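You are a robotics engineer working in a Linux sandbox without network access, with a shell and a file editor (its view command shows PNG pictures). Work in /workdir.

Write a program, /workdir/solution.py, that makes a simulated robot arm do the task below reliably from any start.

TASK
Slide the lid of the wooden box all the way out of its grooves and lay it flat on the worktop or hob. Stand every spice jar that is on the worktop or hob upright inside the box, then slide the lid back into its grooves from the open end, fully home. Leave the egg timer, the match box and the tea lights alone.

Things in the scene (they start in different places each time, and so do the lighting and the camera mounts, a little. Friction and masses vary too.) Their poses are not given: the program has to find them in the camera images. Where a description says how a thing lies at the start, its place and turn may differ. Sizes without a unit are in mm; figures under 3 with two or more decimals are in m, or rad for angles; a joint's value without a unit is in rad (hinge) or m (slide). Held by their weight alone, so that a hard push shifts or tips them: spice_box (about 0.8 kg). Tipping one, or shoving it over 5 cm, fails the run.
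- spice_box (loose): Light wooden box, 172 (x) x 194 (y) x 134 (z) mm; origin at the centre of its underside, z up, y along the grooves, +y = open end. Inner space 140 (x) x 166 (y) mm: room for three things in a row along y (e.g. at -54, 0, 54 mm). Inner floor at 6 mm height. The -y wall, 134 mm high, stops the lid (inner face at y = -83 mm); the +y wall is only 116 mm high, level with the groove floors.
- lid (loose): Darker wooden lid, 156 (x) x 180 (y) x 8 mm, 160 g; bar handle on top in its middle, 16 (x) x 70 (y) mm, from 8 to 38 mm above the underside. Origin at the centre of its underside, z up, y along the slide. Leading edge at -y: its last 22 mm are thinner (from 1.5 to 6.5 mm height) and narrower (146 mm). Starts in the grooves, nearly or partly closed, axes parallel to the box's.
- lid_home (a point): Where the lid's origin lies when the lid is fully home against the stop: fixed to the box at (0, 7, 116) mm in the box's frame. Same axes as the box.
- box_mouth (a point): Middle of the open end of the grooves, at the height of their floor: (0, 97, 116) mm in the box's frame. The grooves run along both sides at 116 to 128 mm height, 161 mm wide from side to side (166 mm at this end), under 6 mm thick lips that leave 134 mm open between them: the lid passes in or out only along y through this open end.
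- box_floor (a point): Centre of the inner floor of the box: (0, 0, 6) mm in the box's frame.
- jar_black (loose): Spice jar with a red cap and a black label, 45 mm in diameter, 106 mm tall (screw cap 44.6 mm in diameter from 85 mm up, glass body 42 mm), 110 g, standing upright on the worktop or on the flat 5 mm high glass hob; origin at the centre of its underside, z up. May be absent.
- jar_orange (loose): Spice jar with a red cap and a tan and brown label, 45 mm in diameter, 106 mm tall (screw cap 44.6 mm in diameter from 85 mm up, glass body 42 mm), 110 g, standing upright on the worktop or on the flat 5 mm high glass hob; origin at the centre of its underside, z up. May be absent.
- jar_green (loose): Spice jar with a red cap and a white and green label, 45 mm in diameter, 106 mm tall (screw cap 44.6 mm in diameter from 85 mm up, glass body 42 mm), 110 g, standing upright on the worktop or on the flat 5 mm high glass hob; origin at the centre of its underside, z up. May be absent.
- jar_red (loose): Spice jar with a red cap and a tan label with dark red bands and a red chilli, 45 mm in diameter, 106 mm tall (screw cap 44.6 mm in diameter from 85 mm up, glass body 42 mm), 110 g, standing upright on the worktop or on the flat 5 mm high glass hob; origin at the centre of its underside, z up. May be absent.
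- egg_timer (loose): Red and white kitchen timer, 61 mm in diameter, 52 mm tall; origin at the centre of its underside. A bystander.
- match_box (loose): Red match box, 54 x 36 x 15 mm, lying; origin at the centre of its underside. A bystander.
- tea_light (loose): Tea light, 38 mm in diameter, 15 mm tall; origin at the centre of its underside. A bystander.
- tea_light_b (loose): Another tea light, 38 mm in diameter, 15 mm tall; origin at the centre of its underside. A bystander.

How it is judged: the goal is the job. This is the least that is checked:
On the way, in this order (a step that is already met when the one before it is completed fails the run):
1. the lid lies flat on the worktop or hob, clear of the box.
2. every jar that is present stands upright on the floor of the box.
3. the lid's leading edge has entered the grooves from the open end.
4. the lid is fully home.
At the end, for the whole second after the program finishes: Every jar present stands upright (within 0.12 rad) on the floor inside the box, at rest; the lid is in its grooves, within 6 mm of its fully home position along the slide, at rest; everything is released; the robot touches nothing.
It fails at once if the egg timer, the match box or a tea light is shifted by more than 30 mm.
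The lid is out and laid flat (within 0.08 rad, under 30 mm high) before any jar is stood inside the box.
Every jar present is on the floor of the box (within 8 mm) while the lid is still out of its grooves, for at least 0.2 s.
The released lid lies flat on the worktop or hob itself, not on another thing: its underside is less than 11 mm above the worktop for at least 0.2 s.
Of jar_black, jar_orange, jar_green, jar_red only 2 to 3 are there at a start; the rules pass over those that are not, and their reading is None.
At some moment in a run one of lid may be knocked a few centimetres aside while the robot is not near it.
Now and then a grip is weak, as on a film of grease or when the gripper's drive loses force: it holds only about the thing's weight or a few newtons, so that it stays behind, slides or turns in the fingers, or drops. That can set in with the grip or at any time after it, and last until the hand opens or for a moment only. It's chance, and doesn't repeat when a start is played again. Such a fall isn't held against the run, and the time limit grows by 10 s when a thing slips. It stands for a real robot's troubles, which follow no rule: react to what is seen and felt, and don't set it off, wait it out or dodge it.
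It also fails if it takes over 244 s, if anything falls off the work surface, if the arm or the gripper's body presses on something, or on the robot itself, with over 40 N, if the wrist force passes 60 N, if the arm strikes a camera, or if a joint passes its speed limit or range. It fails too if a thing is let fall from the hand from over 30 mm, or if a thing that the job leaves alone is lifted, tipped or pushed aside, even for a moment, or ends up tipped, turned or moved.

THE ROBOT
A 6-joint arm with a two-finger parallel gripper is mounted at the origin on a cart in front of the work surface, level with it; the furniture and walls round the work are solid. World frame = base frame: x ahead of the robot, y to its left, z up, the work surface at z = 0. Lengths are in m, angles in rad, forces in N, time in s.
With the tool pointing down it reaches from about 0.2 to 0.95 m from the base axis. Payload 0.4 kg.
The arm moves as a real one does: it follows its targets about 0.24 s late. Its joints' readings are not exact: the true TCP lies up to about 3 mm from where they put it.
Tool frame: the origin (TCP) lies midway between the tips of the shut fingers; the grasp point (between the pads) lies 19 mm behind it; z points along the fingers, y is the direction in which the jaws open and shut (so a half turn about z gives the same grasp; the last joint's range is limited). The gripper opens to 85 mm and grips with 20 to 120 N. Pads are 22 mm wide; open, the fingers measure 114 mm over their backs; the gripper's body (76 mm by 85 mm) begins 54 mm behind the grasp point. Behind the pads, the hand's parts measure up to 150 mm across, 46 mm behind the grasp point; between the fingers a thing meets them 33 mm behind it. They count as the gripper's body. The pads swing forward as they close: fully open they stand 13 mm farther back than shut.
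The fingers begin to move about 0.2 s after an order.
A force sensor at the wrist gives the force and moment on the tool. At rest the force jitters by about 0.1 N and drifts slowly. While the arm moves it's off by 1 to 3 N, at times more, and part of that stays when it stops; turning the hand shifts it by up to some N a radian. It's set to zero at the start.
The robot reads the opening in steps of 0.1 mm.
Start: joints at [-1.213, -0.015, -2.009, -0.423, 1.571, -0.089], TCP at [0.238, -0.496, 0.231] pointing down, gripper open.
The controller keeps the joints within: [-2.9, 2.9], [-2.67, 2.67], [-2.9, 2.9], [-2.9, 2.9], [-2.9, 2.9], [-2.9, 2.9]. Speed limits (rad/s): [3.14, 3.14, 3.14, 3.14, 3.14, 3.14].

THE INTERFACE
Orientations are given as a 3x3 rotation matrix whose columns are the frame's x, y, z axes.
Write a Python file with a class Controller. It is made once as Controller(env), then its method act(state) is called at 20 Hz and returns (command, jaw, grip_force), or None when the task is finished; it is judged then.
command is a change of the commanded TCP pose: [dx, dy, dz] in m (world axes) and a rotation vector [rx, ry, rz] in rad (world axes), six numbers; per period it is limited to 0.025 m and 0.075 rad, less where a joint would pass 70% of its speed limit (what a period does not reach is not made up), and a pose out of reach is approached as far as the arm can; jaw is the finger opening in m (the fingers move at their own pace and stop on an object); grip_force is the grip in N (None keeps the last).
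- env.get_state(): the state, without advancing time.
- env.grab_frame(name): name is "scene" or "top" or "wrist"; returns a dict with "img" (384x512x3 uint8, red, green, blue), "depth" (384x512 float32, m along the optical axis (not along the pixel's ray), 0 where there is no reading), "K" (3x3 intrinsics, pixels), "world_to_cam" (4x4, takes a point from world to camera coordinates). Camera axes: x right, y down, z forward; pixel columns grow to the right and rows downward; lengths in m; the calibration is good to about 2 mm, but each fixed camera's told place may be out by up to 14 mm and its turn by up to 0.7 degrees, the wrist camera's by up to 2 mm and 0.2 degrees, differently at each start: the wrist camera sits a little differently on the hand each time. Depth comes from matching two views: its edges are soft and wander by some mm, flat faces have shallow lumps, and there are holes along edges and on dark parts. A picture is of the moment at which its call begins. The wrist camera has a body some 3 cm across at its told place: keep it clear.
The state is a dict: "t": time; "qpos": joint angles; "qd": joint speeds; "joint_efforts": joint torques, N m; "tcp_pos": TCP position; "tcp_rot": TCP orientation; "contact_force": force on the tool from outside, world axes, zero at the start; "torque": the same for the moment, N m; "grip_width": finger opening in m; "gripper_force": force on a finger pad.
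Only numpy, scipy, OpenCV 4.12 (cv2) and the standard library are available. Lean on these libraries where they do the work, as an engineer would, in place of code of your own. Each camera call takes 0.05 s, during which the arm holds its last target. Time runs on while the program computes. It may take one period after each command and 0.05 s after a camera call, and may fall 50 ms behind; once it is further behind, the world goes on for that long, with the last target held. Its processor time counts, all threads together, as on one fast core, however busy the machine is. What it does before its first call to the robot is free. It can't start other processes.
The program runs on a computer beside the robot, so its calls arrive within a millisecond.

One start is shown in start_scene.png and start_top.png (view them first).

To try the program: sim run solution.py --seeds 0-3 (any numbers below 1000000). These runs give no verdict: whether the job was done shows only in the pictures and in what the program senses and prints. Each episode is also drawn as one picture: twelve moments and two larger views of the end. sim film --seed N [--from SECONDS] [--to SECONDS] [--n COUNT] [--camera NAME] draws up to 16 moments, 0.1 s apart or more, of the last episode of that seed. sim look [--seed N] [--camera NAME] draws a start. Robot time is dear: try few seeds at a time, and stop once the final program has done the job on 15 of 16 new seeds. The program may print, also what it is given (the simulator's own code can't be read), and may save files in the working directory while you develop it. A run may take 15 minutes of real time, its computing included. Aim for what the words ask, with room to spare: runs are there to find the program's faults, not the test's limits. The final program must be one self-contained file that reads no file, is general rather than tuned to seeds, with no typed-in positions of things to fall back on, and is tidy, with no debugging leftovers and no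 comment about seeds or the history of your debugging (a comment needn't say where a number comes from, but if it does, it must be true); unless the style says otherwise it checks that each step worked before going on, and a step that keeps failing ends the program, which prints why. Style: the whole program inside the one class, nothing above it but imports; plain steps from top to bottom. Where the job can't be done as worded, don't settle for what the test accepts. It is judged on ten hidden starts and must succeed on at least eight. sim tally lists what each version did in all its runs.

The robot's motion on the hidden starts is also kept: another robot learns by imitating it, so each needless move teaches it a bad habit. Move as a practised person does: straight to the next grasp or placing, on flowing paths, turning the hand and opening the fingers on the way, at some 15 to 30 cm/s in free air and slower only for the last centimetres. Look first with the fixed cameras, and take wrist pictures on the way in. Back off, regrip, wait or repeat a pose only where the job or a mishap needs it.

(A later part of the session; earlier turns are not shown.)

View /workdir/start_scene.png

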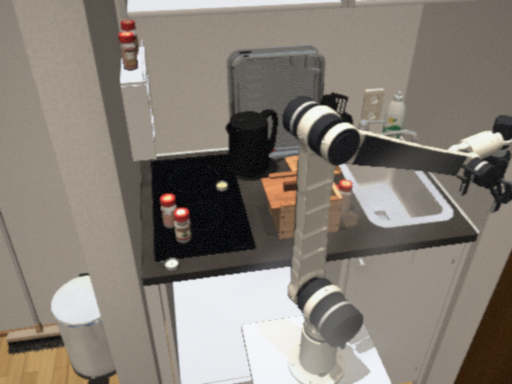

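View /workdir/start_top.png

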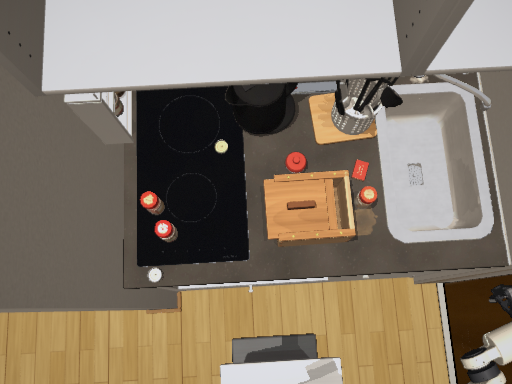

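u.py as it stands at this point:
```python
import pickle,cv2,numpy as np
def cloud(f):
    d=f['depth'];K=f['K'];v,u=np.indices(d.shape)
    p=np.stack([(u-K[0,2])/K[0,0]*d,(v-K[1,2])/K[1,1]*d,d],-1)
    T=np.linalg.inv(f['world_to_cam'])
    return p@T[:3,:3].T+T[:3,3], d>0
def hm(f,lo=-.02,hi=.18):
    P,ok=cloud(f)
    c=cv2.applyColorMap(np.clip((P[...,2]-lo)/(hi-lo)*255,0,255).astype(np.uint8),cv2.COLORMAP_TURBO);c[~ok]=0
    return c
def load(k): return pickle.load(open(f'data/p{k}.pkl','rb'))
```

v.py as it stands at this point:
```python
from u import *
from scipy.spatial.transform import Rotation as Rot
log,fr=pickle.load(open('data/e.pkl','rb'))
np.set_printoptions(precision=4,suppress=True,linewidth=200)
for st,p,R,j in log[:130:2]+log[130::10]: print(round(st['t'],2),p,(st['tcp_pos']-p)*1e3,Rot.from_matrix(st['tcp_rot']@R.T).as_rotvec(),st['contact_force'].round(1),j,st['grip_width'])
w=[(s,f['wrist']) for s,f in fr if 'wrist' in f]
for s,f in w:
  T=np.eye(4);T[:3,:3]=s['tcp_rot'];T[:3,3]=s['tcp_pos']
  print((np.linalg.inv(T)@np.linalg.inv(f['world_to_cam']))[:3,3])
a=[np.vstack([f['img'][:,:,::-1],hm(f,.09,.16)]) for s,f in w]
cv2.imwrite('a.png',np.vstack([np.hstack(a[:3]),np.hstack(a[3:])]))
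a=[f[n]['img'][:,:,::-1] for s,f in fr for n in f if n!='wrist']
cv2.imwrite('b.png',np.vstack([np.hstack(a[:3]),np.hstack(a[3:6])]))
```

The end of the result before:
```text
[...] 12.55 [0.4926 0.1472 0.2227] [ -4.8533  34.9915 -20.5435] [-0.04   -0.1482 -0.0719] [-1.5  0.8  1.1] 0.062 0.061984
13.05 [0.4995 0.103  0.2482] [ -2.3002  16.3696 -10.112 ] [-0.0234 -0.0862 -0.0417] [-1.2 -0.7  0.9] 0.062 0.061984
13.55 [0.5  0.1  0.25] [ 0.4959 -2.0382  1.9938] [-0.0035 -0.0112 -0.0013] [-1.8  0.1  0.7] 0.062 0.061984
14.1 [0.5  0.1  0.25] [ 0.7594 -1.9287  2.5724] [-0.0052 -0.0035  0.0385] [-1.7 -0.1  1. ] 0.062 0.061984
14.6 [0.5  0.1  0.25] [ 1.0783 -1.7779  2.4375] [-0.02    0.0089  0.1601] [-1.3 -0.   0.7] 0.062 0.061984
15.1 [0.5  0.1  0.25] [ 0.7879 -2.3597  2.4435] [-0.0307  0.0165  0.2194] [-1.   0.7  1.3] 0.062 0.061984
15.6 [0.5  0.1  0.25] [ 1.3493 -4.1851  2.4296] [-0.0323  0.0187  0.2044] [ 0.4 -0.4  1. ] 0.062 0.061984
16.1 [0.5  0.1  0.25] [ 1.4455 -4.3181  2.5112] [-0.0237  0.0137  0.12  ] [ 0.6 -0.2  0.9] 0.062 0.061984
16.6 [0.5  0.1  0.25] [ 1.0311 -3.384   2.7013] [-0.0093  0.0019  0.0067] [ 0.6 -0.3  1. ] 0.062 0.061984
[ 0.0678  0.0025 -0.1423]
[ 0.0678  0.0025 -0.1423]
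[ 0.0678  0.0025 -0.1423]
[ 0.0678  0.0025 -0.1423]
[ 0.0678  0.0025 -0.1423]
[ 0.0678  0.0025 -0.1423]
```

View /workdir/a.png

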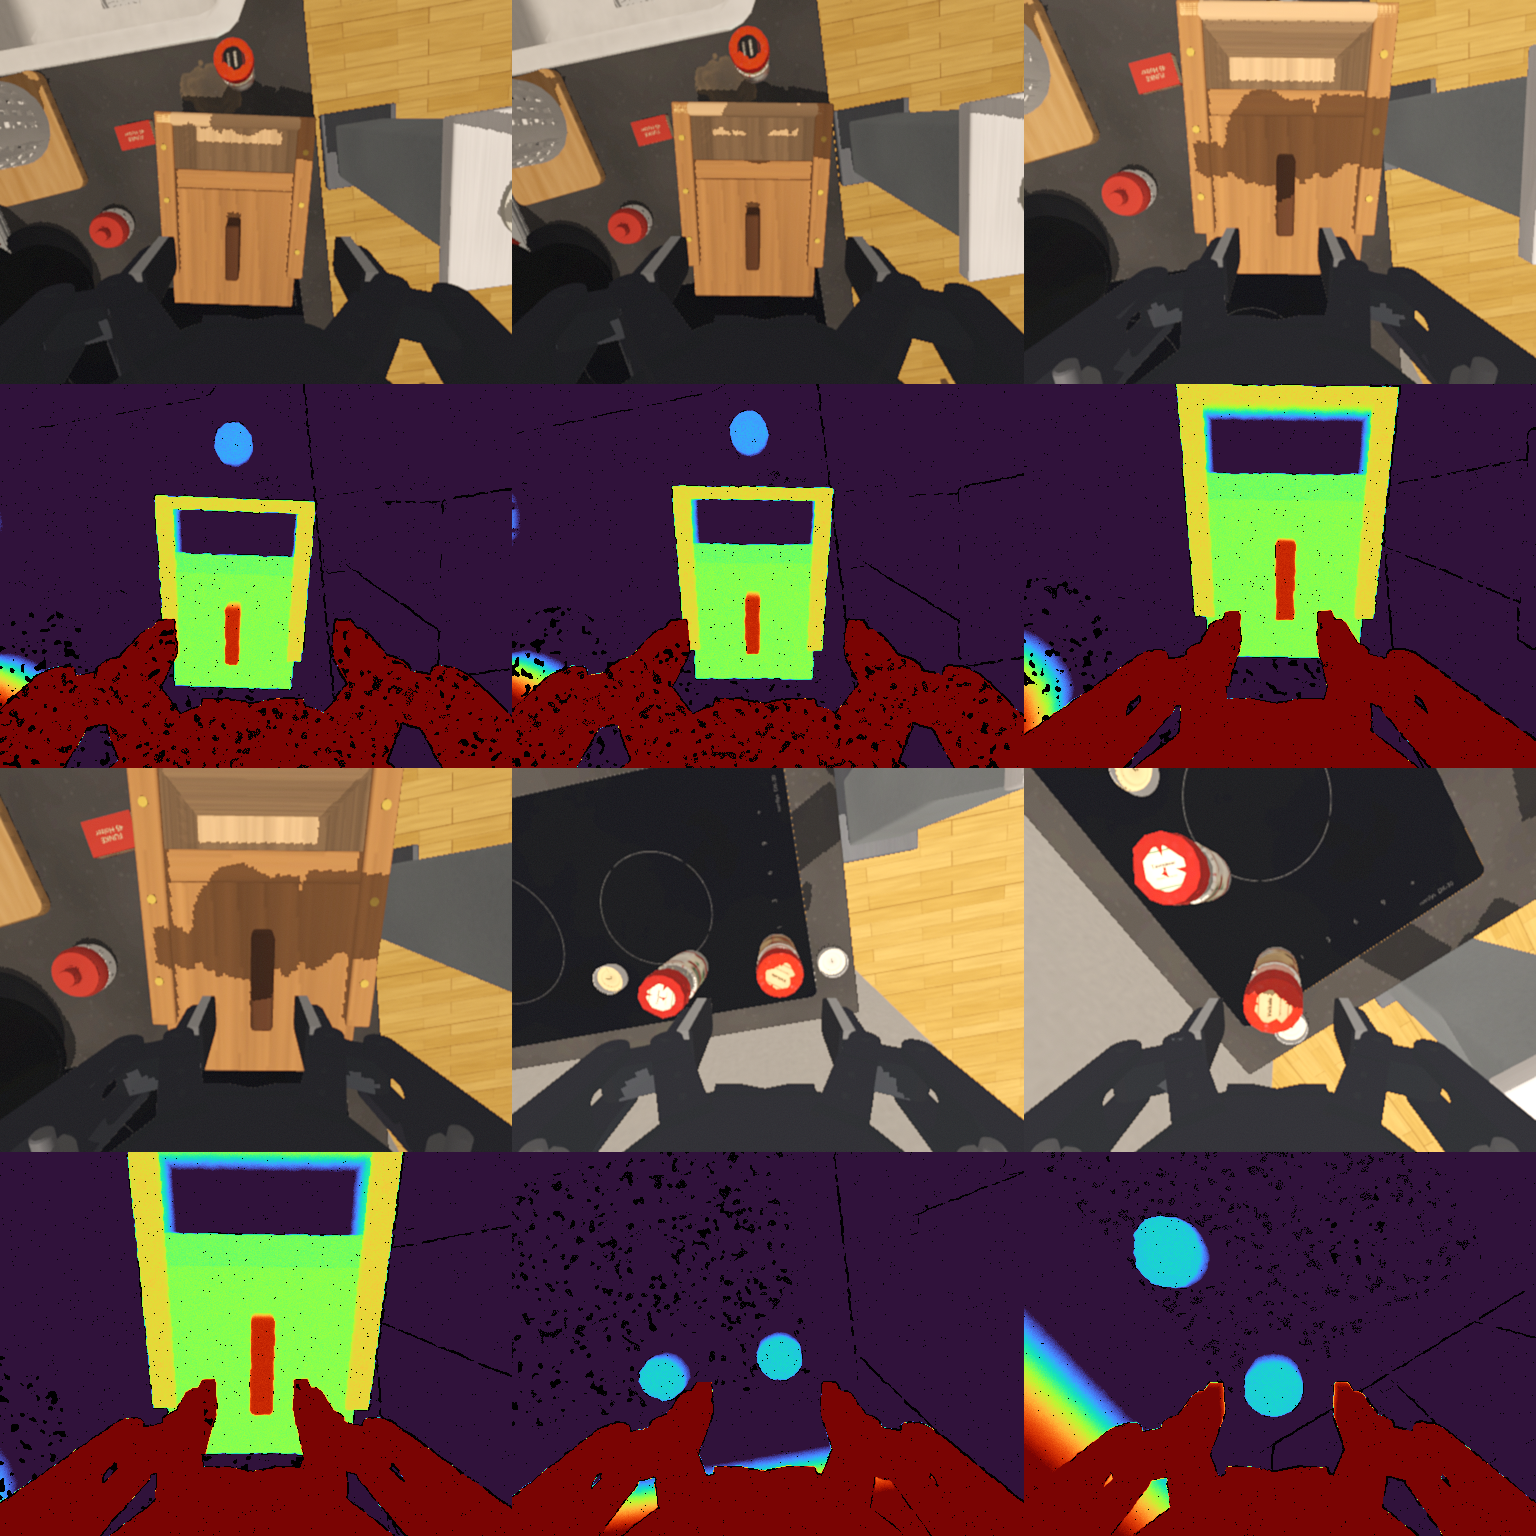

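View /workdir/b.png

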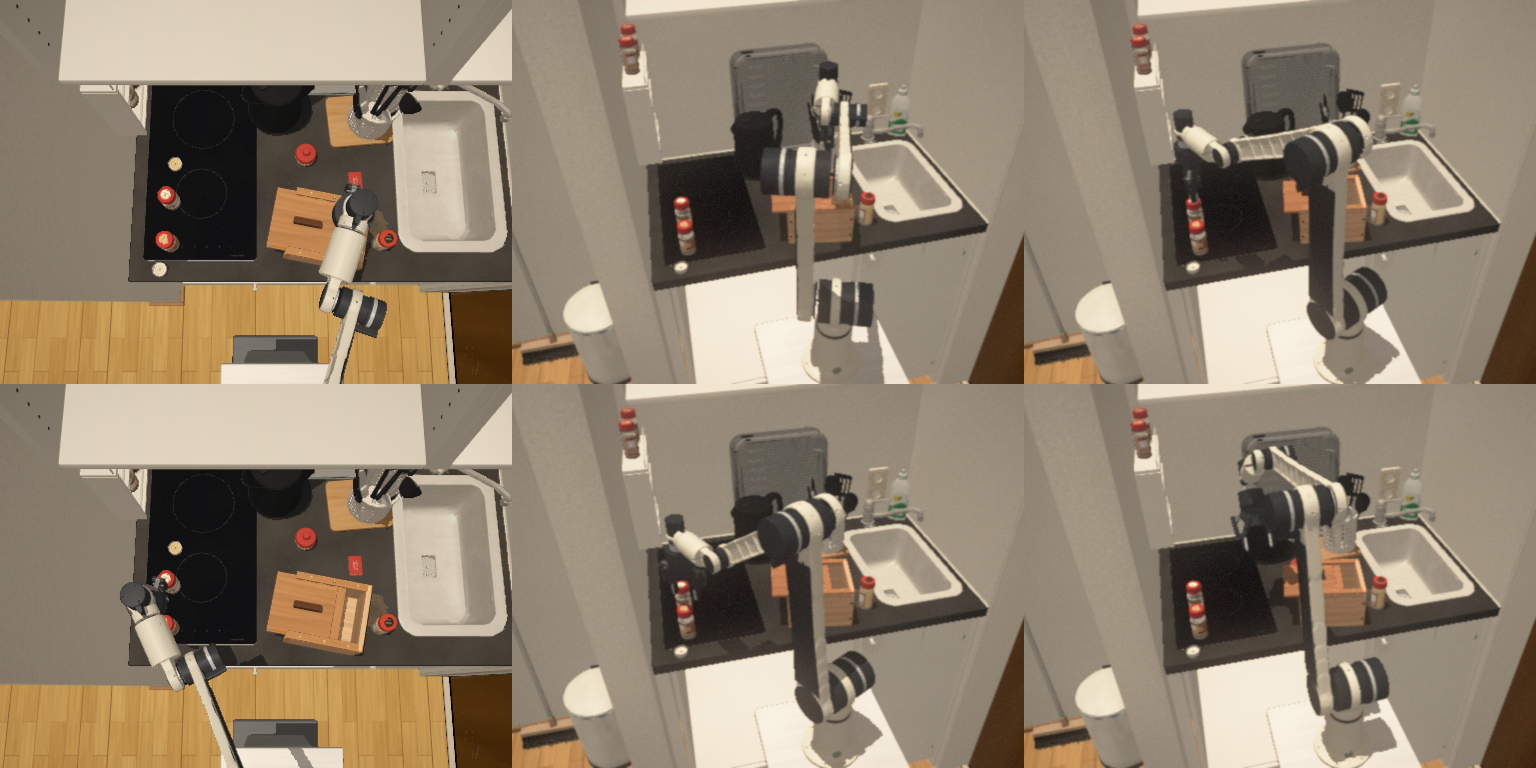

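```bash
cd /workdir; cat > v.py <<'E'
from u import *
from scipy.optimize import least_squares
log,fr=pickle.load(open('data/e.pkl','rb'))
np.set_printoptions(precision=4,suppress=True,linewidth=200)
t=np.array([l[0]['t'] for l in log]);P=np.array([l[1] for l in log]);M=np.array([l[0]['tcp_pos'] for l in log])
D=np.diff(P,axis=0,prepend=P[:1])
def res(x):
    age=t[:,None]-t[None]; W=np.where(age>=0,np.minimum(1,np.exp(-(age-x[0])/x[1])),0)
    return (P-W@D+x[2:]-M)[20:190].ravel()
r=least_squares(res,[.1,.14,0,0,0]);print(r.x,np.abs(r.fun).max(),r.fun.std())
# gripper profile from wrist depth
for i in (1,3,4):
  s,f=fr[i];p,ok=cloud(f['wrist']);q=(p[ok]-s['tcp_pos'])@s['tcp_rot'];q=q[(q[:,2]<0.003)&(np.abs(q[:,0])<.045)]
  print(s['grip_width'])
  for z in np.arange(0,-.08,-.008):
    m=q[(q[:,2]<z)&(q[:,2]>z-.008)]
    if len(m)>20: print('  ',round(z,3),np.percentile(m[:,1],[.5,99.5]),np.percentile(m[:,0],[99]))
P,ok=cloud(load(0)['scene']);P=P[ok];m=P[(P[:,0]>.6)&(P[:,0]<.9)&(np.abs(P[:,1]-.15)<.1)&(P[:,2]>.4)];print(np.percentile(m[:,2],[1,50]))
E
python3 v.py
```

```text
[ 0.1535  0.0999  0.0007 -0.0021  0.0025] 0.0027973705693198625 0.0009174718970415449
0.08496799999999999
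   0.0 [-0.0937  0.0719] [0.0048]
   -0.008 [-0.0832  0.0681] [0.0078]
   -0.016 [-0.0794  0.0591] [0.01]
   -0.024 [-0.0631  0.0601] [0.0101]
   -0.032 [-0.0845  0.0644] [0.0101]
   -0.04 [-0.1043  0.0972] [0.0101]
   -0.048 [-0.0958  0.0857] [0.0112]
   -0.056 [-0.0773  0.0762] [0.0126]
   -0.064 [-0.0721  0.0737] [0.0124]
   -0.072 [-0.0713  0.0731] [0.0162]
0.045031999999999996
   0.0 [-0.0607  0.1102] [0.0089]
   -0.008 [-0.0716  0.0397] [0.0101]
   -0.016 [-0.06    0.0712] [0.0102]
   -0.024 [-0.0681  0.0716] [0.01]
   -0.032 [-0.0694  0.0886] [0.0102]
   -0.04 [-0.0681  0.0586] [0.0122]
   -0.048 [-0.0604  0.0632] [0.0125]
   -0.056 [-0.0571  0.0588] [0.012]
   -0.064 [-0.0621  0.0622] [0.0161]
   -0.072 [-0.0599  0.062 ] [0.0162]
0.061984
   0.0 [-0.0631  0.0531] [0.0083]
   -0.008 [-0.0703  0.0507] [0.01]
   -0.016 [-0.0497  0.0502] [0.0102]
   -0.024 [-0.0874  0.0694] [0.0102]
   -0.032 [-0.0799  0.0809] [0.0103]
   -0.04 [-0.0805  0.0933] [0.011]
   -0.048 [-0.0712  0.0705] [0.0125]
   -0.056 [-0.0639  0.0638] [0.0121]
   -0.064 [-0.0699  0.069 ] [0.016]
   -0.072 [-0.0639  0.0661] [0.0163]
[0.6362 0.6602]
```

```bash
cd /workdir; cat > solution.py <<'E'
from collections import deque
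from types import SimpleNamespace

import cv2
import numpy as np
from numpy.linalg import inv, norm
from scipy.optimize import least_squares
from scipy.spatial.transform import Rotation


class Controller:
    """Opens the spice box, stands the jars in it and slides the lid home.

    The job is the generator job(): every yield is one control period.
    Poses are 4x4 matrices in the world frame, lengths are in metres.
    """

    class Mishap(Exception):
        """A step did not work and has to be tried again."""

    # Flat top faces of each thing: (height, outline). An outline is a union of rounded
    # rectangles (x, y, half x, half y, corner radius). The first face gives height and tilt.
    BOX = [(0.134, [(-0.0765, 0, 0.0095, 0.097, 0), (0.0765, 0, 0.0095, 0.097, 0), (0, -0.09, 0.086, 0.007, 0)])]
    LID = [(0.008, [(0, 0.011, 0.078, 0.079, 0), (0, 0, 0.073, 0.09, 0)]), (0.038, [(0, 0, 0.008, 0.035, 0)])]
    JAR = [(0.106, [(0, 0, 0.0223, 0.0223, 0.0223)])]

    FLOOR_Z, GROOVE_Z = 0.006, 0.116    # in the box's frame
    HOME_Y, OUT_Y = 0.007, 0.202        # lid origin when home, and when clear of the grooves
    LID_TIP_Z, JAR_TIP_Z = 0.014, 0.080  # TCP above the underside of the thing it grips
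    CARRY_Z = 0.160                     # underside of a jar that passes over the box
    PERIOD, FAST, TRIES = 0.05, 0.33, 4

    # ------------------------------------------------------------------ the job

    def __init__(self, env):
        cv2.setNumThreads(1)
        self.env = env
        self.state = env.get_state()
        self.commanded = self.hand()
        self.goal = self.hand()
        self.strokes = []
        self.sent = deque(maxlen=16)
        self.jaw, self.grip_force = 0.085, 50.0
        self.held_width = None
        self.top_fix = np.eye(4)
        self.steps = self.job()

    def act(self, state):
        self.state = state
        try:
            next(self.steps)
        except StopIteration:
            return None
        except RuntimeError as reason:
            self.say(f"giving up: {reason}")
            return None
        return self.next_command(), self.jaw, self.grip_force

    def job(self):
        self.survey()
        yield from self.persist(self.take_lid_out)
        count = len(self.jars)
        slots = {1: [0.0], 2: [-0.036, 0.036]}.get(count, [-0.0525, 0.0, 0.0525])
        for slot in slots:
            yield from self.persist(self.stow_jar, slot)
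        yield from self.persist(self.put_lid_back)
        self.say("done")

    def persist(self, step, *args):
        for _ in range(self.TRIES):
            try:
                yield from step(*args)
                return
            except self.Mishap as mishap:
                self.say(f"{step.__name__}: {mishap}")
                yield from self.back_off()
        raise RuntimeError(f"{step.__name__} failed {self.TRIES} times")

    def back_off(self):
        self.halt()
        yield from self.wait(1.0)
        self.look("wrist"); self.look("top")
        raise RuntimeError("no recovery")

    def survey(self):
        """Finds the box, the lid and the jars with the top camera."""
        self.top_fix = self.levelling(self.look("top"))
        self.top = self.look("top")
        self.box, self.lid = self.find_box_and_lid(self.top)
        self.jars = self.find_jars(self.top)
        self.say(f"box at {self.box[:2, 3].round(3)}, jars at {[j[:2, 3].round(3).tolist() for j in self.jars]}")
        if not self.jars:
            raise RuntimeError("no jar seen")

    def take_lid_out(self):
        self.jaw = 0.045
        yield from self.move(self.raised(self.lid_grasp(), 0.095), until=0.9)
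        view = self.look("wrist")
        rough = self.box
        self.see_lid(view, doubt=0.03)
        self.box[2, 3] = self.lid[2, 3] - self.GROOVE_Z
        self.see_box(view, doubt=0.03)
        self.shift_top_view(self.box[:2, 3] - rough[:2, 3])
        yield from self.grip_lid()
        self.see_box(self.see_held_lid())

        slide = (inv(self.box) @ self.lid)[1, 3]
        yield from self.move(self.holding(self.in_grooves(slide)), until=0.3)
        yield from self.move(self.holding(self.in_grooves(self.OUT_Y)), speed=0.2, until=0.5, limit=15)
        spot = self.find_lid_spot()
        yield from self.finish(limit=15)
        self.see_box(self.see_held_lid())
        if (inv(self.box) @ self.lid)[1, 3] < self.OUT_Y - 0.02:
            raise self.Mishap("the lid stayed behind")

        yield from self.move(self.holding(self.raised(spot, self.GROOVE_Z)), until=0.6)
        yield from self.set_down(spot, depth=0.007)
        self.lid = self.hand() @ self.in_hand
        yield from self.release(0.066)
        self.say("lid laid down")

    def stow_jar(self, slot):
        index, yaw = self.choose_jar_grasp()
        jar = self.jars[index]
        self.jaw = 0.066
        yield from self.hop(self.hand_down(jar[:3, 3] + (0, 0, 0.19), yaw), until=0.9)
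        jar = self.locate(self.look("wrist"), jar, self.JAR, "jar", doubt=0.02)
        yield from self.move(self.hand_down(jar[:3, 3] + (0, 0, 0.19), yaw), until=0.3)
        yield from self.move(self.hand_down(jar[:3, 3] + (0, 0, self.JAR_TIP_Z), yaw), speed=0.22, limit=12)
        yield from self.grip(0.0446, 50)
        self.in_hand = inv(self.hand()) @ jar

        place = self.box @ self.pose((0, slot, self.FLOOR_Z))
        yaw = self.yaw_of(self.box) - np.pi / 2
        yield from self.hop(self.hand_down(place[:3, 3] + (0, 0, self.CARRY_Z + self.JAR_TIP_Z), yaw), until=0.92)
        view = self.look("wrist")
        self.see_box(view)
        jar = self.locate(view, view.hand @ self.in_hand, self.JAR, "jar in the hand", doubt=0.01)
        self.in_hand = inv(view.hand) @ jar
        place = self.box @ self.pose((0, slot, self.FLOOR_Z), self.yaw_of(inv(self.box) @ self.goal @ self.in_hand))
        yield from self.move(self.holding(self.raised(place, self.CARRY_Z)), until=0.2)
        yield from self.set_down(place, depth=0.004)
        yield from self.release(0.060)
        self.jars.pop(index)
        self.say("jar stowed")

    def put_lid_back(self):
        self.see_lid(self.look("top"), doubt=0.06)
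        yield from self.hop(self.raised(self.lid_grasp(), 0.17), until=0.65, jaw=0.045)
        yield from self.move(self.raised(self.lid_grasp(), 0.07), until=0.8)
        self.see_lid(self.look("wrist"), doubt=0.06)
        yield from self.grip_lid()

        before = self.in_grooves(self.OUT_Y + 0.005)
        yield from self.move(self.raised(self.goal, before[2, 3] - self.lid[2, 3]), until=0.35)
        yield from self.move(self.holding(before))
        self.see_box(self.see_held_lid())
        yield from self.move(self.holding(self.in_grooves(self.OUT_Y - 0.003)), until=0.8)
        yield from self.move(self.holding(self.in_grooves(0.15)), speed=0.07, until=0.8, limit=10)
        self.see_box(self.see_held_lid())
        yield from self.move(self.holding(self.in_grooves(self.HOME_Y + 0.008)), speed=0.18, until=0.85, limit=15)
        yield from self.move(self.holding(self.in_grooves(self.HOME_Y - 0.001, lift=0.001)), speed=0.02, limit=15)
        yield from self.release(0.045)
        yield from self.move(self.raised(self.goal, 0.09))
        view = self.look("wrist")
        self.lid = self.in_grooves(self.HOME_Y, lift=0)
        self.see_lid(view)
        self.see_box(view)
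        gap = (inv(self.box) @ self.lid)[:3, 3] - (0, self.HOME_Y, self.GROOVE_Z)
        self.say(f"lid from home {(gap * 1000).round(1)} mm")
        if norm(gap) > 0.0045:
            raise self.Mishap("the lid is not home")
        yield from self.wait(0.2)

    # ------------------------------------------------------------------ handling

    def lid_grasp(self):
        """Hand pose on the handle, with the camera over the lid's leading edge."""
        return self.hand_down(self.lid[:3, 3] + (0, 0, self.LID_TIP_Z), self.yaw_of(self.lid) - np.pi / 2)

    def grip_lid(self):
        above = self.lid_grasp()
        above[2, 3] = self.goal[2, 3]
        yield from self.move(above, until=0.3)
        yield from self.move(self.lid_grasp(), speed=0.2, limit=12)
        yield from self.grip(0.016, 70)
        self.in_hand = inv(self.hand()) @ self.lid

    def in_grooves(self, y, lift=0.002):
        return self.box @ self.pose((0, y, self.GROOVE_Z + lift))

    def holding(self, pose):
        """Hand pose that puts the held thing at the given pose."""
        return pose @ inv(self.in_hand)

    def grip(self, width, force):
        self.jaw, self.grip_force = 0.0, force
        widths = []
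        while len(widths) < 8 or np.ptp(widths[-2:]) > 0.0003:
            widths.append(self.state["grip_width"])
            if len(widths) > 40:
                break
            yield
        if abs(widths[-1] - width) > 0.005:
            raise self.Mishap(f"the fingers shut to {widths[-1] * 1000:.0f} mm")
        self.held_width = widths[-1]

    def release(self, opening):
        width, self.held_width = self.held_width, None
        self.jaw = opening
        for _ in range(30):
            yield
            if self.state["grip_width"] > width + 0.004:
                return
        raise RuntimeError("the fingers do not open")

    def set_down(self, place, depth):
        """Lowers the held thing to just above place, then feels for the surface."""
        yield from self.move(self.holding(self.raised(place, 0.003)), speed=0.25, until=0.9, limit=10)
        yield from self.move(self.holding(self.raised(place, -depth)), speed=0.015, until=0)
        free = self.state["contact_force"][2]
        for _ in range(self.strokes[-1].ticks + 6):
            yield from self.tick()
            if self.state["contact_force"][2] - free > 2.0:
                self.halt()
                return
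        self.say("no touch felt")

    # ------------------------------------------------------------------ choosing

    def choose_jar_grasp(self):
        """The jar and hand yaw with room for the hand and the least travel and turning."""
        pts = self.top.pts[::2, ::2][self.top.ok[::2, ::2]]
        tall = pts[(pts[:, 2] > 0.17) & (pts[:, 2] < 0.45) & (pts[:, 0] > 0.3)]
        angles = np.linspace(0, 2 * np.pi, 24)
        ring = np.c_[0.0225 * np.cos(angles), 0.0225 * np.sin(angles), np.full(24, 0.106)]
        grid = np.mgrid[-0.086:0.086:20j, -0.097:0.097:20j, 0.134:0.134:1j].reshape(3, -1).T
        # The hand round the TCP: (lowest height, x centre, half x, half y).
        parts = [(0.0, 0, 0.012, 0.050), (0.035, 0, 0.016, 0.066), (0.062, 0, 0.040, 0.045),
                 (0.055, 0, 0.018, 0.072), (0.115, 0.068, 0.018, 0.018)]
        natural = self.yaw_of(self.box) - np.pi / 2
        options = []
        for index, jar in enumerate(self.jars):
            others = [ring + other[:3, 3] for other in self.jars if other is not jar]
            near = np.vstack([tall, self.transform(self.box, grid), *others]) - jar[:3, 3] - (0, 0, self.JAR_TIP_Z)
            near = near[norm(near[:, :2], axis=1) < 0.13]
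            for turn in np.radians(np.arange(-40, 141, 10)):
                local = self.transform(self.pose((0, 0, 0), -natural - turn), near)
                room = min(self.outline_distance(local[local[:, 2] > z - 0.004], [(x, 0, hx, hy, 0)]).min(initial=0.018)
                           for z, x, hx, hy in parts)
                cost = -room + 0.004 * abs(turn) + 0.002 * norm(jar[:2, 3] - self.goal[:2, 3])
                options.append((cost, room, index, natural + turn))
        _, room, index, yaw = min(options)
        self.say(f"room {room:.3f} turn {yaw - natural:.2f}")
        return index, yaw

    def find_lid_spot(self):
        """A bare patch for the lid near the mouth of the box, as far from other things as there is room for."""
        cell = 0.005
        grid = np.mgrid[0.25:0.85:cell, -0.6:0.6:cell, 0:1:1].transpose(1, 2, 3, 0)[:, :, 0]
        pixels = self.project(self.top, grid.reshape(-1, 3)).reshape(*grid.shape[:2], 2).astype(np.float32)
        free = cv2.remap(self.bare_surface(self.top), pixels, None, cv2.INTER_NEAREST)
        local = self.transform(inv(self.box), grid.reshape(-1, 3))
        under_lid = self.outline_distance(local, [(0, 0.1, 0.1, 0.07, 0)]) < 0
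        free[under_lid.reshape(free.shape)] = 1
        free[self.outline_distance(local, [(0, 0, 0.086, 0.097, 0)]).reshape(free.shape) < 0] = 0
        room = cv2.distanceTransform(free, cv2.DIST_L2, cv2.DIST_MASK_PRECISE) * cell
        start = self.in_grooves(self.OUT_Y)
        way = norm(grid[..., :2] - start[:2, 3], axis=2)
        options = []
        for turn in np.radians([0, -10, 10, -20, 20]):
            yaw = self.yaw_of(self.box) + turn
            patch = np.mgrid[-26:27, -26:27, 0:1].reshape(3, -1).T * cell
            shape = self.outline_distance(self.transform(self.pose((0, 0, 0), -yaw), patch), [(0, 0, 0.078, 0.09, 0)])
            least = cv2.erode(room, np.uint8(shape.reshape(53, 53) <= 0))
            score = np.minimum(least, 0.03) - 0.08 * way - 0.015 * abs(turn) - (least < 0.008)
            best = np.unravel_index(score.argmax(), score.shape)
            options.append((score[best], least[best], *grid[best][:2], yaw))
        _, least, x, y, yaw = max(options)
        self.say(f"spot {x:.3f} {y:.3f} room {least:.3f} turn {yaw - self.yaw_of(self.box):.2f}")
        if least < 0.008:
            raise RuntimeError("no room to lay the lid down")
        return self.pose((x, y, self.box[2, 3] + 0.005), yaw)

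    # ------------------------------------------------------------------ seeing

    def look(self, camera):
        hand = self.hand(self.env.get_state())
        frame = self.env.grab_frame(camera)
        cam = inv(frame["world_to_cam"])
        depth, K = frame["depth"], frame["K"]
        if camera == "top":
            cam = self.top_fix @ cam
            depth = cv2.medianBlur(depth, 3)
        rows, cols = np.ogrid[:depth.shape[0], :depth.shape[1]]
        pts = cv2.merge([depth * np.float32((cols - K[0, 2]) / K[0, 0]), depth * np.float32((rows - K[1, 2]) / K[1, 1]), depth])
        return SimpleNamespace(pts=cv2.transform(pts, cam[:3]), ok=depth > 0, cam=cam, K=K, hand=hand,
                               hsv=cv2.cvtColor(frame["img"], cv2.COLOR_RGB2HSV))

    def levelling(self, view):
        """Correction of the top camera that puts the dark work surface at z = 0."""
        pts = view.pts[view.ok & (np.abs(view.pts[..., 2]) < 0.04) & (view.hsv[..., 2] < 110)][::7]
        fix = np.eye(4)
        fix[2, [0, 1, 3]] = -self.plane(pts) + (0, 0, 0.002)
        return fix

    def shift_top_view(self, shift):
        """Moves all that the top camera saw by its error as found with the wrist camera."""
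        fix = self.pose((*shift, 0))
        self.top_fix = fix @ self.top_fix
        self.top.cam = fix @ self.top.cam
        self.top.pts[..., :2] += shift
        self.jars = [fix @ jar for jar in self.jars]

    def bare_surface(self, view):
        """Image mask of the worktop and hob where nothing stands. The black glass has holes in its depth."""
        value = view.hsv[..., 2]
        level = view.ok & (np.abs(view.pts[..., 2]) < 0.012)
        dark = value < max(1.5 * np.percentile(value[level], 70), 90)
        taken = np.uint8(~(dark & (level | ~view.ok)))
        return 1 - cv2.morphologyEx(taken, cv2.MORPH_OPEN, np.ones((3, 3), np.uint8))

    def find_box_and_lid(self, view):
        hue, saturation, _ = cv2.split(view.hsv)
        z = view.pts[..., 2]
        wood = np.uint8(view.ok & (z > 0.113) & (z < 0.17) & (hue > 5) & (hue < 28) & (saturation > 60))
        count, labels, stats, _ = cv2.connectedComponentsWithStats(cv2.morphologyEx(wood, cv2.MORPH_OPEN, np.ones((3, 3), np.uint8)))
        if count < 2:
            raise RuntimeError("no box seen")
        pts = view.pts[labels == 1 + stats[1:, cv2.CC_STAT_AREA].argmax()]
        centre, sides, angle = cv2.minAreaRect(np.ascontiguousarray(pts[:, :2]))
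        length = max(sides)
        yaw = np.radians(angle) + (np.pi / 2 if sides[0] > sides[1] else 0)
        options = []
        for turn in (0, np.pi):
            middle = self.pose((*centre, 0), yaw + turn)
            box, box_score = self.fit(view, middle @ self.pose((0, 0.097 - length / 2, 0)), self.BOX, 0.01)
            lid, lid_score = self.fit(view, middle @ self.pose((0, length / 2 - 0.09, self.GROOVE_Z)), self.LID, 0.01)
            options.append((box_score + lid_score, box, lid))
        print([round(o[0],2) for o in options])
        return max(options, key=lambda option: option[0])[1:]

    def find_jars(self, view):
        """Upright jars outside the box, by their red caps."""
        hue, saturation, value = cv2.split(view.hsv)
        z = view.pts[..., 2]
        red = ((hue < 8) | (hue > 170)) & (saturation > 130) & (value > 50)
        pts = view.pts[view.ok & red & (z > 0.085) & (z < 0.125)]
        pts = pts[self.outline_distance(self.transform(inv(self.box), pts), [(0, 0, 0.086, 0.097, 0)]) > 0.003]
        jars = []
        while len(pts):
            crowd = (norm(pts[:, None, :2] - pts[None, :, :2], axis=2) < 0.02).sum(axis=1)
            centre = pts[crowd.argmax(), :2]
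            for _ in range(8):
                cap = norm(pts[:, :2] - centre, axis=1) < 0.03
                centre = pts[cap, :2].mean(axis=0)
            if cap.sum() < 40:
                break
            jars.append(self.pose((*centre, 0.002)))
            pts = pts[~cap]
        return jars

    def see_box(self, view, doubt=0.005):
        self.box = self.locate(view, self.box, self.BOX, "box", doubt)

    def see_lid(self, view, doubt=0.005):
        self.lid = self.locate(view, self.lid, self.LID, "lid", doubt)

    def see_held_lid(self):
        view = self.look("wrist")
        self.lid = view.hand @ self.in_hand
        self.see_lid(view, doubt=0.03)
        self.in_hand = inv(view.hand) @ self.lid
        return view

    def locate(self, view, guess, faces, name, doubt):
        pose, score = self.fit(view, guess, faces, doubt)
        if score < 0.8:
            raise self.Mishap(f"the {name} is not where it should be")
        return pose

    def fit(self, view, guess, faces, doubt):
        """Fits a thing's top faces to the depth image, coarse to fine, from a guess that is out by up to doubt.

        Returns the pose and the share of pixels near the outlines that agree with it.
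        """
        pose, score = guess.copy(), 0.0
        top, outline = faces[0]
        for blur in [b for b in (0.03, 0.012, 0.004) if b < doubt] + [0.0015]:
            pts = self.points_round(view, pose, faces, margin=3 * blur + 0.01, spacing=blur / 2)
            height = pts[:, 2] - top
            inside = (self.outline_distance(pts, outline[:1] if faces is self.LID else outline) < -0.003) & (
                np.abs(height) < (0.007 if faces is self.BOX else 0.025))
            if inside.sum() < 8:
                return guess, 0.0
            if faces is self.LID:
                slope_x, slope_y, rise = self.plane(pts[inside])
                step = self.pose((0, 0, rise - top))
                step[:3, :3] = Rotation.from_rotvec((slope_y, -slope_x, 0)).as_matrix()
            else:
                step = self.pose((0, 0, np.median(height[inside])))
            pose = pose @ step
            pts, eye = self.transform(inv(step), pts), (inv(pose) @ view.cam)[:3, 3]

            # A pixel shows the face (+1) or sees past it (-1); one that shows something above it says nothing.
            samples = []
            for z, shape in faces:
                seen = pts[pts[:, 2] < z + 0.004]
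                on = seen[:, 2] > z - 0.004
                reach = np.where(on, 1.0, (z - eye[2]) / (seen[:, 2] - eye[2]))
                xy = eye[:2] + reach[:, None] * (seen[:, :2] - eye[:2])
                near = np.abs(self.outline_distance(xy, shape)) < 2 * blur + 0.002
                samples.append((xy[near], np.where(on[near], 1.0, -1.0), shape))

            def misfit(q):
                turn = np.array([[np.cos(q[2] / 100), -np.sin(q[2] / 100)], [np.sin(q[2] / 100), np.cos(q[2] / 100)]])
                errors = [side + np.tanh(self.outline_distance((xy - q[:2] / 1000) @ turn, shape) / blur)
                          for xy, side, shape in samples]
                return np.concatenate(errors + [q * 0.0002 / blur])

            result = least_squares(misfit, np.zeros(3), method="lm", ftol=1e-3, max_nfev=40)
            pose = pose @ self.pose((*result.x[:2] / 1000, 0), result.x[2] / 100)
            score = np.mean(np.abs(result.fun[:-3]) < 1.6) if len(result.fun) > 60 else 0.0
        return pose, score

    def points_round(self, view, pose, faces, margin, spacing):
        """The depth points, in a thing's frame, of the part of the image that it fills."""
        top, outline = faces[0]
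        half = np.max([(abs(x) + hx, abs(y) + hy) for x, y, hx, hy, _ in outline], axis=0) + margin
        corners = self.transform(pose, np.array([(i * half[0], j * half[1], top) for i in (-1, 1) for j in (-1, 1)]))
        pixels = self.project(view, corners)
        (left, upper), (right, lower) = np.clip([pixels.min(axis=0), pixels.max(axis=0)], 0, 512).astype(int)
        stride = max(1, round(spacing * view.K[0, 0] / norm(corners.mean(axis=0) - view.cam[:3, 3])))
        window = np.s_[upper:lower:stride, left:right:stride]
        return self.transform(inv(pose), view.pts[window][view.ok[window]])

    # ------------------------------------------------------------------ moving

    def move(self, goal, speed=FAST, until=1.0, limit=25.0):
        """Adds a smooth stroke to goal and runs for the share `until` of its time.

        Strokes that are still under way carry on beneath it, which rounds the corners.
        """
        shift = self.difference(goal, self.planned()) - self.remaining()
        way, turn = norm(shift[:3]), norm(shift[3:])
        seconds = max(1.5 * way / speed, np.sqrt(6 * way / 1.3), 1.5 * turn / 1.2, np.sqrt(6 * turn / 6.0), 0.25)
        stroke = SimpleNamespace(shift=shift, ticks=int(np.ceil(seconds / self.PERIOD)), done=0)
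        self.strokes.append(stroke)
        self.goal = goal
        self.free_force = self.state["contact_force"]
        while stroke.done < until * stroke.ticks:
            yield from self.tick(limit)

    def hop(self, goal, until, jaw=None):
        """Rises to the height of goal and swings across to it."""
        yield from self.move(self.raised(self.goal, max(0.0, goal[2, 3] - self.goal[2, 3])), until=0.65)
        if jaw:
            self.jaw = jaw
        yield from self.move(goal, until=until)

    def finish(self, limit=25.0):
        while self.strokes:
            yield from self.tick(limit)

    def wait(self, seconds):
        for _ in range(round(seconds / self.PERIOD)):
            yield

    def tick(self, limit=25.0):
        yield
        if self.held_width and self.state["grip_width"] < self.held_width - 0.008:
            self.held_width = None
            raise self.Mishap("the thing slipped out of the fingers")
        push = norm(self.state["contact_force"] - self.free_force)
        if push > limit:
            raise self.Mishap(f"met {push:.0f} N on the way")

    def halt(self):
        """Drops the rest of the motion and holds the hand where it is."""
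        self.strokes = []
        self.goal = self.hand()

    def remaining(self):
        shares = [(s.shift, s.done / s.ticks) for s in self.strokes]
        return sum((shift * (1 - u * u * (3 - 2 * u)) for shift, u in shares), np.zeros(6))

    def planned(self):
        return self.displaced(self.goal, -self.remaining())

    def next_command(self):
        # The commanded pose can't be read: it is summed up, and trimmed by the readings while the arm is slow and free.
        now = self.state["t"]
        lag = sum((step * min(1.0, np.exp((0.15 - now + t) / 0.1)) for t, step in self.sent), np.zeros(6))
        if norm(lag[:3]) < 0.025 and norm(lag[3:]) < 0.06 and norm(self.state["contact_force"]) < 5:
            error = self.difference(self.displaced(self.hand(), lag), self.commanded)
            self.commanded = self.displaced(self.commanded, 0.15 * error)
        for stroke in self.strokes:
            stroke.done += 1
        self.strokes = [stroke for stroke in self.strokes if stroke.done < stroke.ticks]
        step = self.difference(self.planned(), self.commanded)
        step /= max(1.0, norm(step[:3]) / 0.024, norm(step[3:]) / 0.072)
        self.commanded = self.displaced(self.commanded, step)
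        self.sent.append((now, step))
        return step

    # ------------------------------------------------------------------ geometry

    def say(self, text):
        print(f"{self.state['t']:6.2f} s  {text}")

    def hand(self, state=None):
        state = state or self.state
        pose = self.pose(state["tcp_pos"])
        pose[:3, :3] = state["tcp_rot"]
        return pose

    def hand_down(self, position, yaw):
        return self.pose(position, yaw) @ np.diag([1.0, -1.0, -1.0, 1.0])

    def raised(self, pose, height):
        return self.pose((0, 0, height)) @ pose

    def project(self, view, pts):
        local = self.transform(inv(view.cam), pts)
        return (local @ view.K.T)[:, :2] / np.maximum(local[:, 2:], 0.01)

    @staticmethod
    def pose(position, yaw=0.0):
        pose = np.eye(4)
        pose[:2, :2] = [[np.cos(yaw), -np.sin(yaw)], [np.sin(yaw), np.cos(yaw)]]
        pose[:3, 3] = position
        return pose

    @staticmethod
    def yaw_of(pose):
        return np.arctan2(pose[1, 0], pose[0, 0])

    @staticmethod
    def transform(pose, pts):
        return cv2.transform(np.float64(pts)[:, None], pose[:3])[:, 0] if len(pts) else np.zeros((0, 3))

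    @staticmethod
    def difference(to, start):
        return np.r_[to[:3, 3] - start[:3, 3], Rotation.from_matrix(to[:3, :3] @ start[:3, :3].T).as_rotvec()]

    @staticmethod
    def displaced(pose, shift):
        moved = pose.copy()
        moved[:3, 3] += shift[:3]
        moved[:3, :3] = Rotation.from_rotvec(shift[3:]).as_matrix() @ pose[:3, :3]
        return moved

    @staticmethod
    def outline_distance(pts, outline):
        """Signed distance in plan from a union of rounded rectangles, negative inside."""
        distances = []
        for x, y, half_x, half_y, radius in outline:
            dx, dy = np.abs(pts[:, 0] - x) - half_x + radius, np.abs(pts[:, 1] - y) - half_y + radius
            outside = np.sqrt(np.maximum(dx, 0) ** 2 + np.maximum(dy, 0) ** 2)
            distances.append(outside + np.minimum(np.maximum(dx, dy), 0) - radius)
        return np.min(distances, axis=0)

    @staticmethod
    def plane(pts):
        """(a, b, c) of the plane z = a x + b y + c on which most of the points lie."""
        pts = pts[::len(pts) // 2000 + 1]
        design = np.c_[pts[:, :2], np.ones(len(pts))]
        plane = np.array([0, 0, np.median(pts[:, 2])])
        for _ in range(6):
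            error = np.abs(pts[:, 2] - design @ plane)
            keep = error <= max(2.5 * np.median(error), 0.0008)
            plane = np.linalg.lstsq(design[keep], pts[keep, 2], rcond=None)[0]
        return plane
E
cat > off.py <<'E'
from u import *
import time,importlib,solution
C=solution.Controller
np.set_printoptions(precision=4,suppress=True,linewidth=200)
class Env:
    def __init__(s,d): s.d=d
    def get_state(s): return s.d['state']
    def grab_frame(s,n): return s.d[n]
def P(T): return np.r_[T[:3,3]*1e3,np.degrees(solution.Rotation.from_matrix(T[:3,:3]).as_euler('xyz'))].round(2)
E
cat > v.py <<'E'
from off import *
ims=[]
for k in range(12):
    d=load(k);c=C(Env(d));t=time.process_time();c.survey();t1=time.process_time()
    print(P(c.box),P(inv(c.box)@c.lid) if (inv:=np.linalg.inv) else 0)
    sp=c.find_lid_spot();t2=time.process_time();c.choose_jar_grasp();print('cpu',t1-t,t2-t1,time.process_time()-t2)
    im=d['top']['img'][:,:,::-1].copy();im[c.bare_surface(c.top)>0,0]+=90
    cv2.polylines(im,[c.project(c.top,c.transform(sp,np.array([[-.078,-.09,0],[.078,-.09,0],[.078,.09,0],[-.078,.09,0]]))).astype(np.int32)],True,(0,255,0))
    for j in c.jars: cv2.circle(im,tuple(c.project(c.top,j[None,:3,3]+(0,0,.106))[0].round().astype(int).tolist()),2,(0,255,0),-1)
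    ims.append(im[50:330])
cv2.imwrite('a.png',np.vstack([np.hstack(ims[i*3:i*3+3]) for i in range(4)]))
log,fr=pickle.load(open('data/e.pkl','rb'))
d=load(0);c=C(Env(d));c.survey()
for s,f in fr[:4]:
    d['state']=s;d['wrist']=f['wrist'];t=time.process_time();v=c.look('wrist');t1=time.process_time()
    l,sl=c.fit(v,c.lid,c.LID,.03);t2=time.process_time();b=c.box.copy();b[2,3]=l[2,3]-.116;b,sb=c.fit(v,b,c.BOX,.03)
    print(P(l),sl,P(b),sb,P(inv(b)@l),round(t1-t,3),round(t2-t1,3),round(time.process_time()-t2,3))
for s,f in fr[4:6]:
    d['state']=s;d['wrist']=f['wrist'];v=c.look('wrist')
    for j in c.jars: r=c.fit(v,j,c.JAR,.02);print(P(j),P(r[0]),r[1])
E
sed -i 's/^from off import \*/from off import *\ninv=np.linalg.inv/' v.py; python3 v.py
```

View /workdir/a.png

```text
[np.float64(1.71), np.float64(1.63)]
  0.20 s  box at [ 0.497 -0.118], jars at [[0.469, -0.266], [0.47, 0.295], [0.587, 0.297]]
[ 496.75 -118.47   -0.49    0.      0.    167.92] [  5.24 -59.76 116.88  -0.33  -1.1   -2.44]
  0.20 s  spot 0.540 0.150 room 0.030 turn 0.00
  0.20 s  room 0.018 turn 0.00
cpu 0.09353733100000006 0.012656699999999965 0.008897656000000032
[np.float64(1.67), np.float64(1.59)]
  0.20 s  box at [ 0.506 -0.11 ], jars at [[0.595, 0.333], [0.423, -0.273]]
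[ 506.11 -109.52   -1.07    0.      0.    169.66] [  3.   -53.31 117.02  -0.56  -0.81   5.35]
  0.20 s  spot 0.550 0.155 room 0.030 turn 0.00
  0.20 s  room 0.018 turn 0.00
cpu 0.0837106540000001 0.013036419999999938 0.008724747000000033
[np.float64(1.65), np.float64(1.68)]
  0.20 s  box at [ 0.532 -0.069], jars at [[0.566, -0.252], [0.494, 0.289], [0.466, -0.253]]
[ 531.81  -69.27   -0.85    0.      0.   -173.26] [  1.43 -35.48 117.22   0.14  -0.8   -3.83]
  0.20 s  spot 0.650 0.265 room 0.030 turn 0.00
  0.20 s  room 0.018 turn 0.00
cpu 0.07473992800000007 0.013522409999999985 0.007892776000000046
[np.float64(1.68), np.float64(1.68)]
  0.20 s  box at [ 0.487 -0.128], jars at [[0.442, -0.283], [0.476, 0.322]]
[ 486.88 -128.07   -0.31    0.      0.     -0.8 ] [  0.86  32.73 116.84  -0.06   0.    -0.35]
  0.20 s  spot 0.485 0.085 room 0.030 turn 0.00
  0.20 s  room 0.018 turn 0.00
cpu 0.0686577129999999 0.013726201000000104 0.007268384999999933
[np.float64(1.57), np.float64(1.66)]
  0.20 s  box at [ 0.541 -0.117], jars at [[0.494, 0.327], [0.562, 0.296]]
[ 540.65 -116.61   -0.88    0.      0.    -10.59] [ -3.02  29.24 117.07  -0.71   0.26  -1.59]
  0.20 s  spot 0.575 0.100 room 0.034 turn 0.00
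  0.20 s  room 0.018 turn 0.52
cpu 0.08963377899999991 0.01901294500000006 0.012663139999999906
[np.float64(1.69), np.float64(1.66)]
  0.20 s  box at [ 0.517 -0.09 ], jars at [[0.476, 0.332], [0.513, -0.264]]
[516.94 -90.2   -0.01   0.     0.   173.25] [  4.06 -44.73 116.     0.56  -0.25   4.26]
  0.20 s  spot 0.540 0.160 room 0.030 turn 0.00
  0.20 s  room 0.018 turn 0.00
cpu 0.10120546800000008 0.017872034000000037 0.009786526999999934
[np.float64(1.72), np.float64(1.71)]
  0.20 s  box at [ 0.504 -0.131], jars at [[0.566, 0.325], [0.479, -0.274]]
[ 503.98 -130.89    0.67    0.      0.    176.23] [  1.09 -48.29 115.8   -0.42  -0.24   2.5 ]
  0.20 s  spot 0.490 0.130 room 0.030 turn 0.00
  0.20 s  room 0.018 turn 0.00
cpu 0.07665623600000004 0.012016548999999932 0.007020224999999991
[np.float64(1.63), np.float64(1.6)]
  0.20 s  box at [ 0.492 -0.08 ], jars at [[0.511, -0.256], [0.508, 0.244], [0.433, -0.26]]
[492.13 -79.66  -0.94   0.     0.     2.76] [ -1.77  32.55 117.    -0.04   0.01  -0.89]
  0.20 s  spot 0.480 0.120 room 0.015 turn 0.00
  0.20 s  room 0.018 turn 0.00
cpu 0.09036095000000022 0.014353292000000017 0.0076745249999996545
[np.float64(1.71), np.float64(1.68)]
  0.20 s  box at [ 0.557 -0.106], jars at [[0.506, 0.261], [0.483, 0.326]]
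[ 556.63 -106.16   -0.15    0.      0.    173.7 ] [  0.12 -57.04 116.7    0.51   0.24  -5.65]
  0.20 s  spot 0.635 0.155 room 0.027 turn 0.00
  0.20 s  room 0.018 turn 0.00
cpu 0.08037280299999994 0.010816267999999685 0.0062849950000001265
[np.float64(1.64), np.float64(1.6)]
  0.20 s  box at [ 0.515 -0.109], jars at [[0.448, 0.335], [0.55, 0.297], [0.496, -0.263]]
[ 514.7  -109.09   -1.03    0.      0.    170.46] [  2.23 -29.   117.77  -0.2   -0.79  -4.82]
  0.20 s  spot 0.550 0.130 room 0.030 turn 0.00
  0.20 s  room 0.018 turn 0.00
cpu 0.06848619199999995 0.01217119000000011 0.011344488999999847
[np.float64(1.63), np.float64(1.7)]
  0.20 s  box at [ 0.513 -0.12 ], jars at [[0.516, -0.259], [0.471, 0.275], [0.527, 0.325]]
[ 512.55 -119.58    0.25    0.      0.   -176.94] [ -0.21 -58.84 116.15   0.15  -0.11   2.75]
  0.20 s  spot 0.525 0.150 room 0.030 turn 0.00
  0.20 s  room 0.018 turn 0.00
cpu 0.11124551400000016 0.01719803399999975 0.01166523900000005
[np.float64(1.46), np.float64(1.66)]
  0.20 s  box at [ 0.471 -0.11 ], jars at [[0.411, -0.275], [0.489, -0.262]]
[ 471.21 -109.72   -0.19    0.      0.    -11.03] [ -2.02  57.84 116.99  -0.74  -0.17   0.51]
  0.20 s  spot 0.505 0.105 room 0.030 turn 0.00
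  0.20 s  room 0.018 turn -0.35
cpu 0.06859603299999995 0.019553815000000085 0.008535286999999947
[np.float64(1.71), np.float64(1.63)]
  0.20 s  box at [ 0.497 -0.118], jars at [[0.469, -0.266], [0.47, 0.295], [0.587, 0.297]]
[498.81 -59.08 114.6   -0.42  -0.19 169.25] 0.9523809523809523 [ 488.99 -113.19   -1.29    0.      0.    169.35] 0.8802413273001508 [  0.35 -55.   115.89  -0.42  -0.19  -0.1 ] 0.001 0.018 0.024
[498.96 -59.28 114.62  -0.4   -0.08 169.61] 0.9534682080924856 [ 489.2  -113.31   -1.26    0.      0.    169.39] 0.8811198851399856 [  0.36 -54.9  115.87  -0.4   -0.08   0.22] 0.001 0.021 0.023
[500.16 -58.88 114.79  -0.42  -0.14 169.48] 0.9715865751334859 [ 489.98 -112.63   -1.14    0.      0.    169.32] 0.8985123451982242 [ -0.04 -54.7  115.93  -0.42  -0.14   0.16] 0.001 0.027 0.04
[499.97 -58.97 114.82  -0.43  -0.14 169.44] 0.9792930625164864 [ 489.61 -114.06   -1.06    0.      0.    169.51] 0.935169070114371 [ -0.15 -56.06 115.88  -0.43  -0.14  -0.08] 0.012 0.118 0.16
[ 469.1  -266.47    2.      0.      0.      0.  ] [ 469.1  -266.47    2.      0.      0.      0.  ] 0.0
[469.65 294.98   2.     0.     0.     0.  ] [461.13 300.4    4.23   0.     0.     0.  ] 0.9705676243868255
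[586.86 296.62   2.     0.     0.     0.  ] [575.4  302.38   4.16   0.     0.    -0.  ] 0.9758942457231726
[ 469.1  -266.47    2.      0.      0.      0.  ] [ 469.1  -266.47    2.      0.      0.      0.  ] 0.0
[469.65 294.98   2.     0.     0.     0.  ] [460.78 299.35   4.28   0.     0.     0.  ] 0.9872217642209398
[586.86 296.62   2.     0.     0.     0.  ] [575.22 301.15   4.2    0.     0.     0.  ] 0.9861229113565562
```

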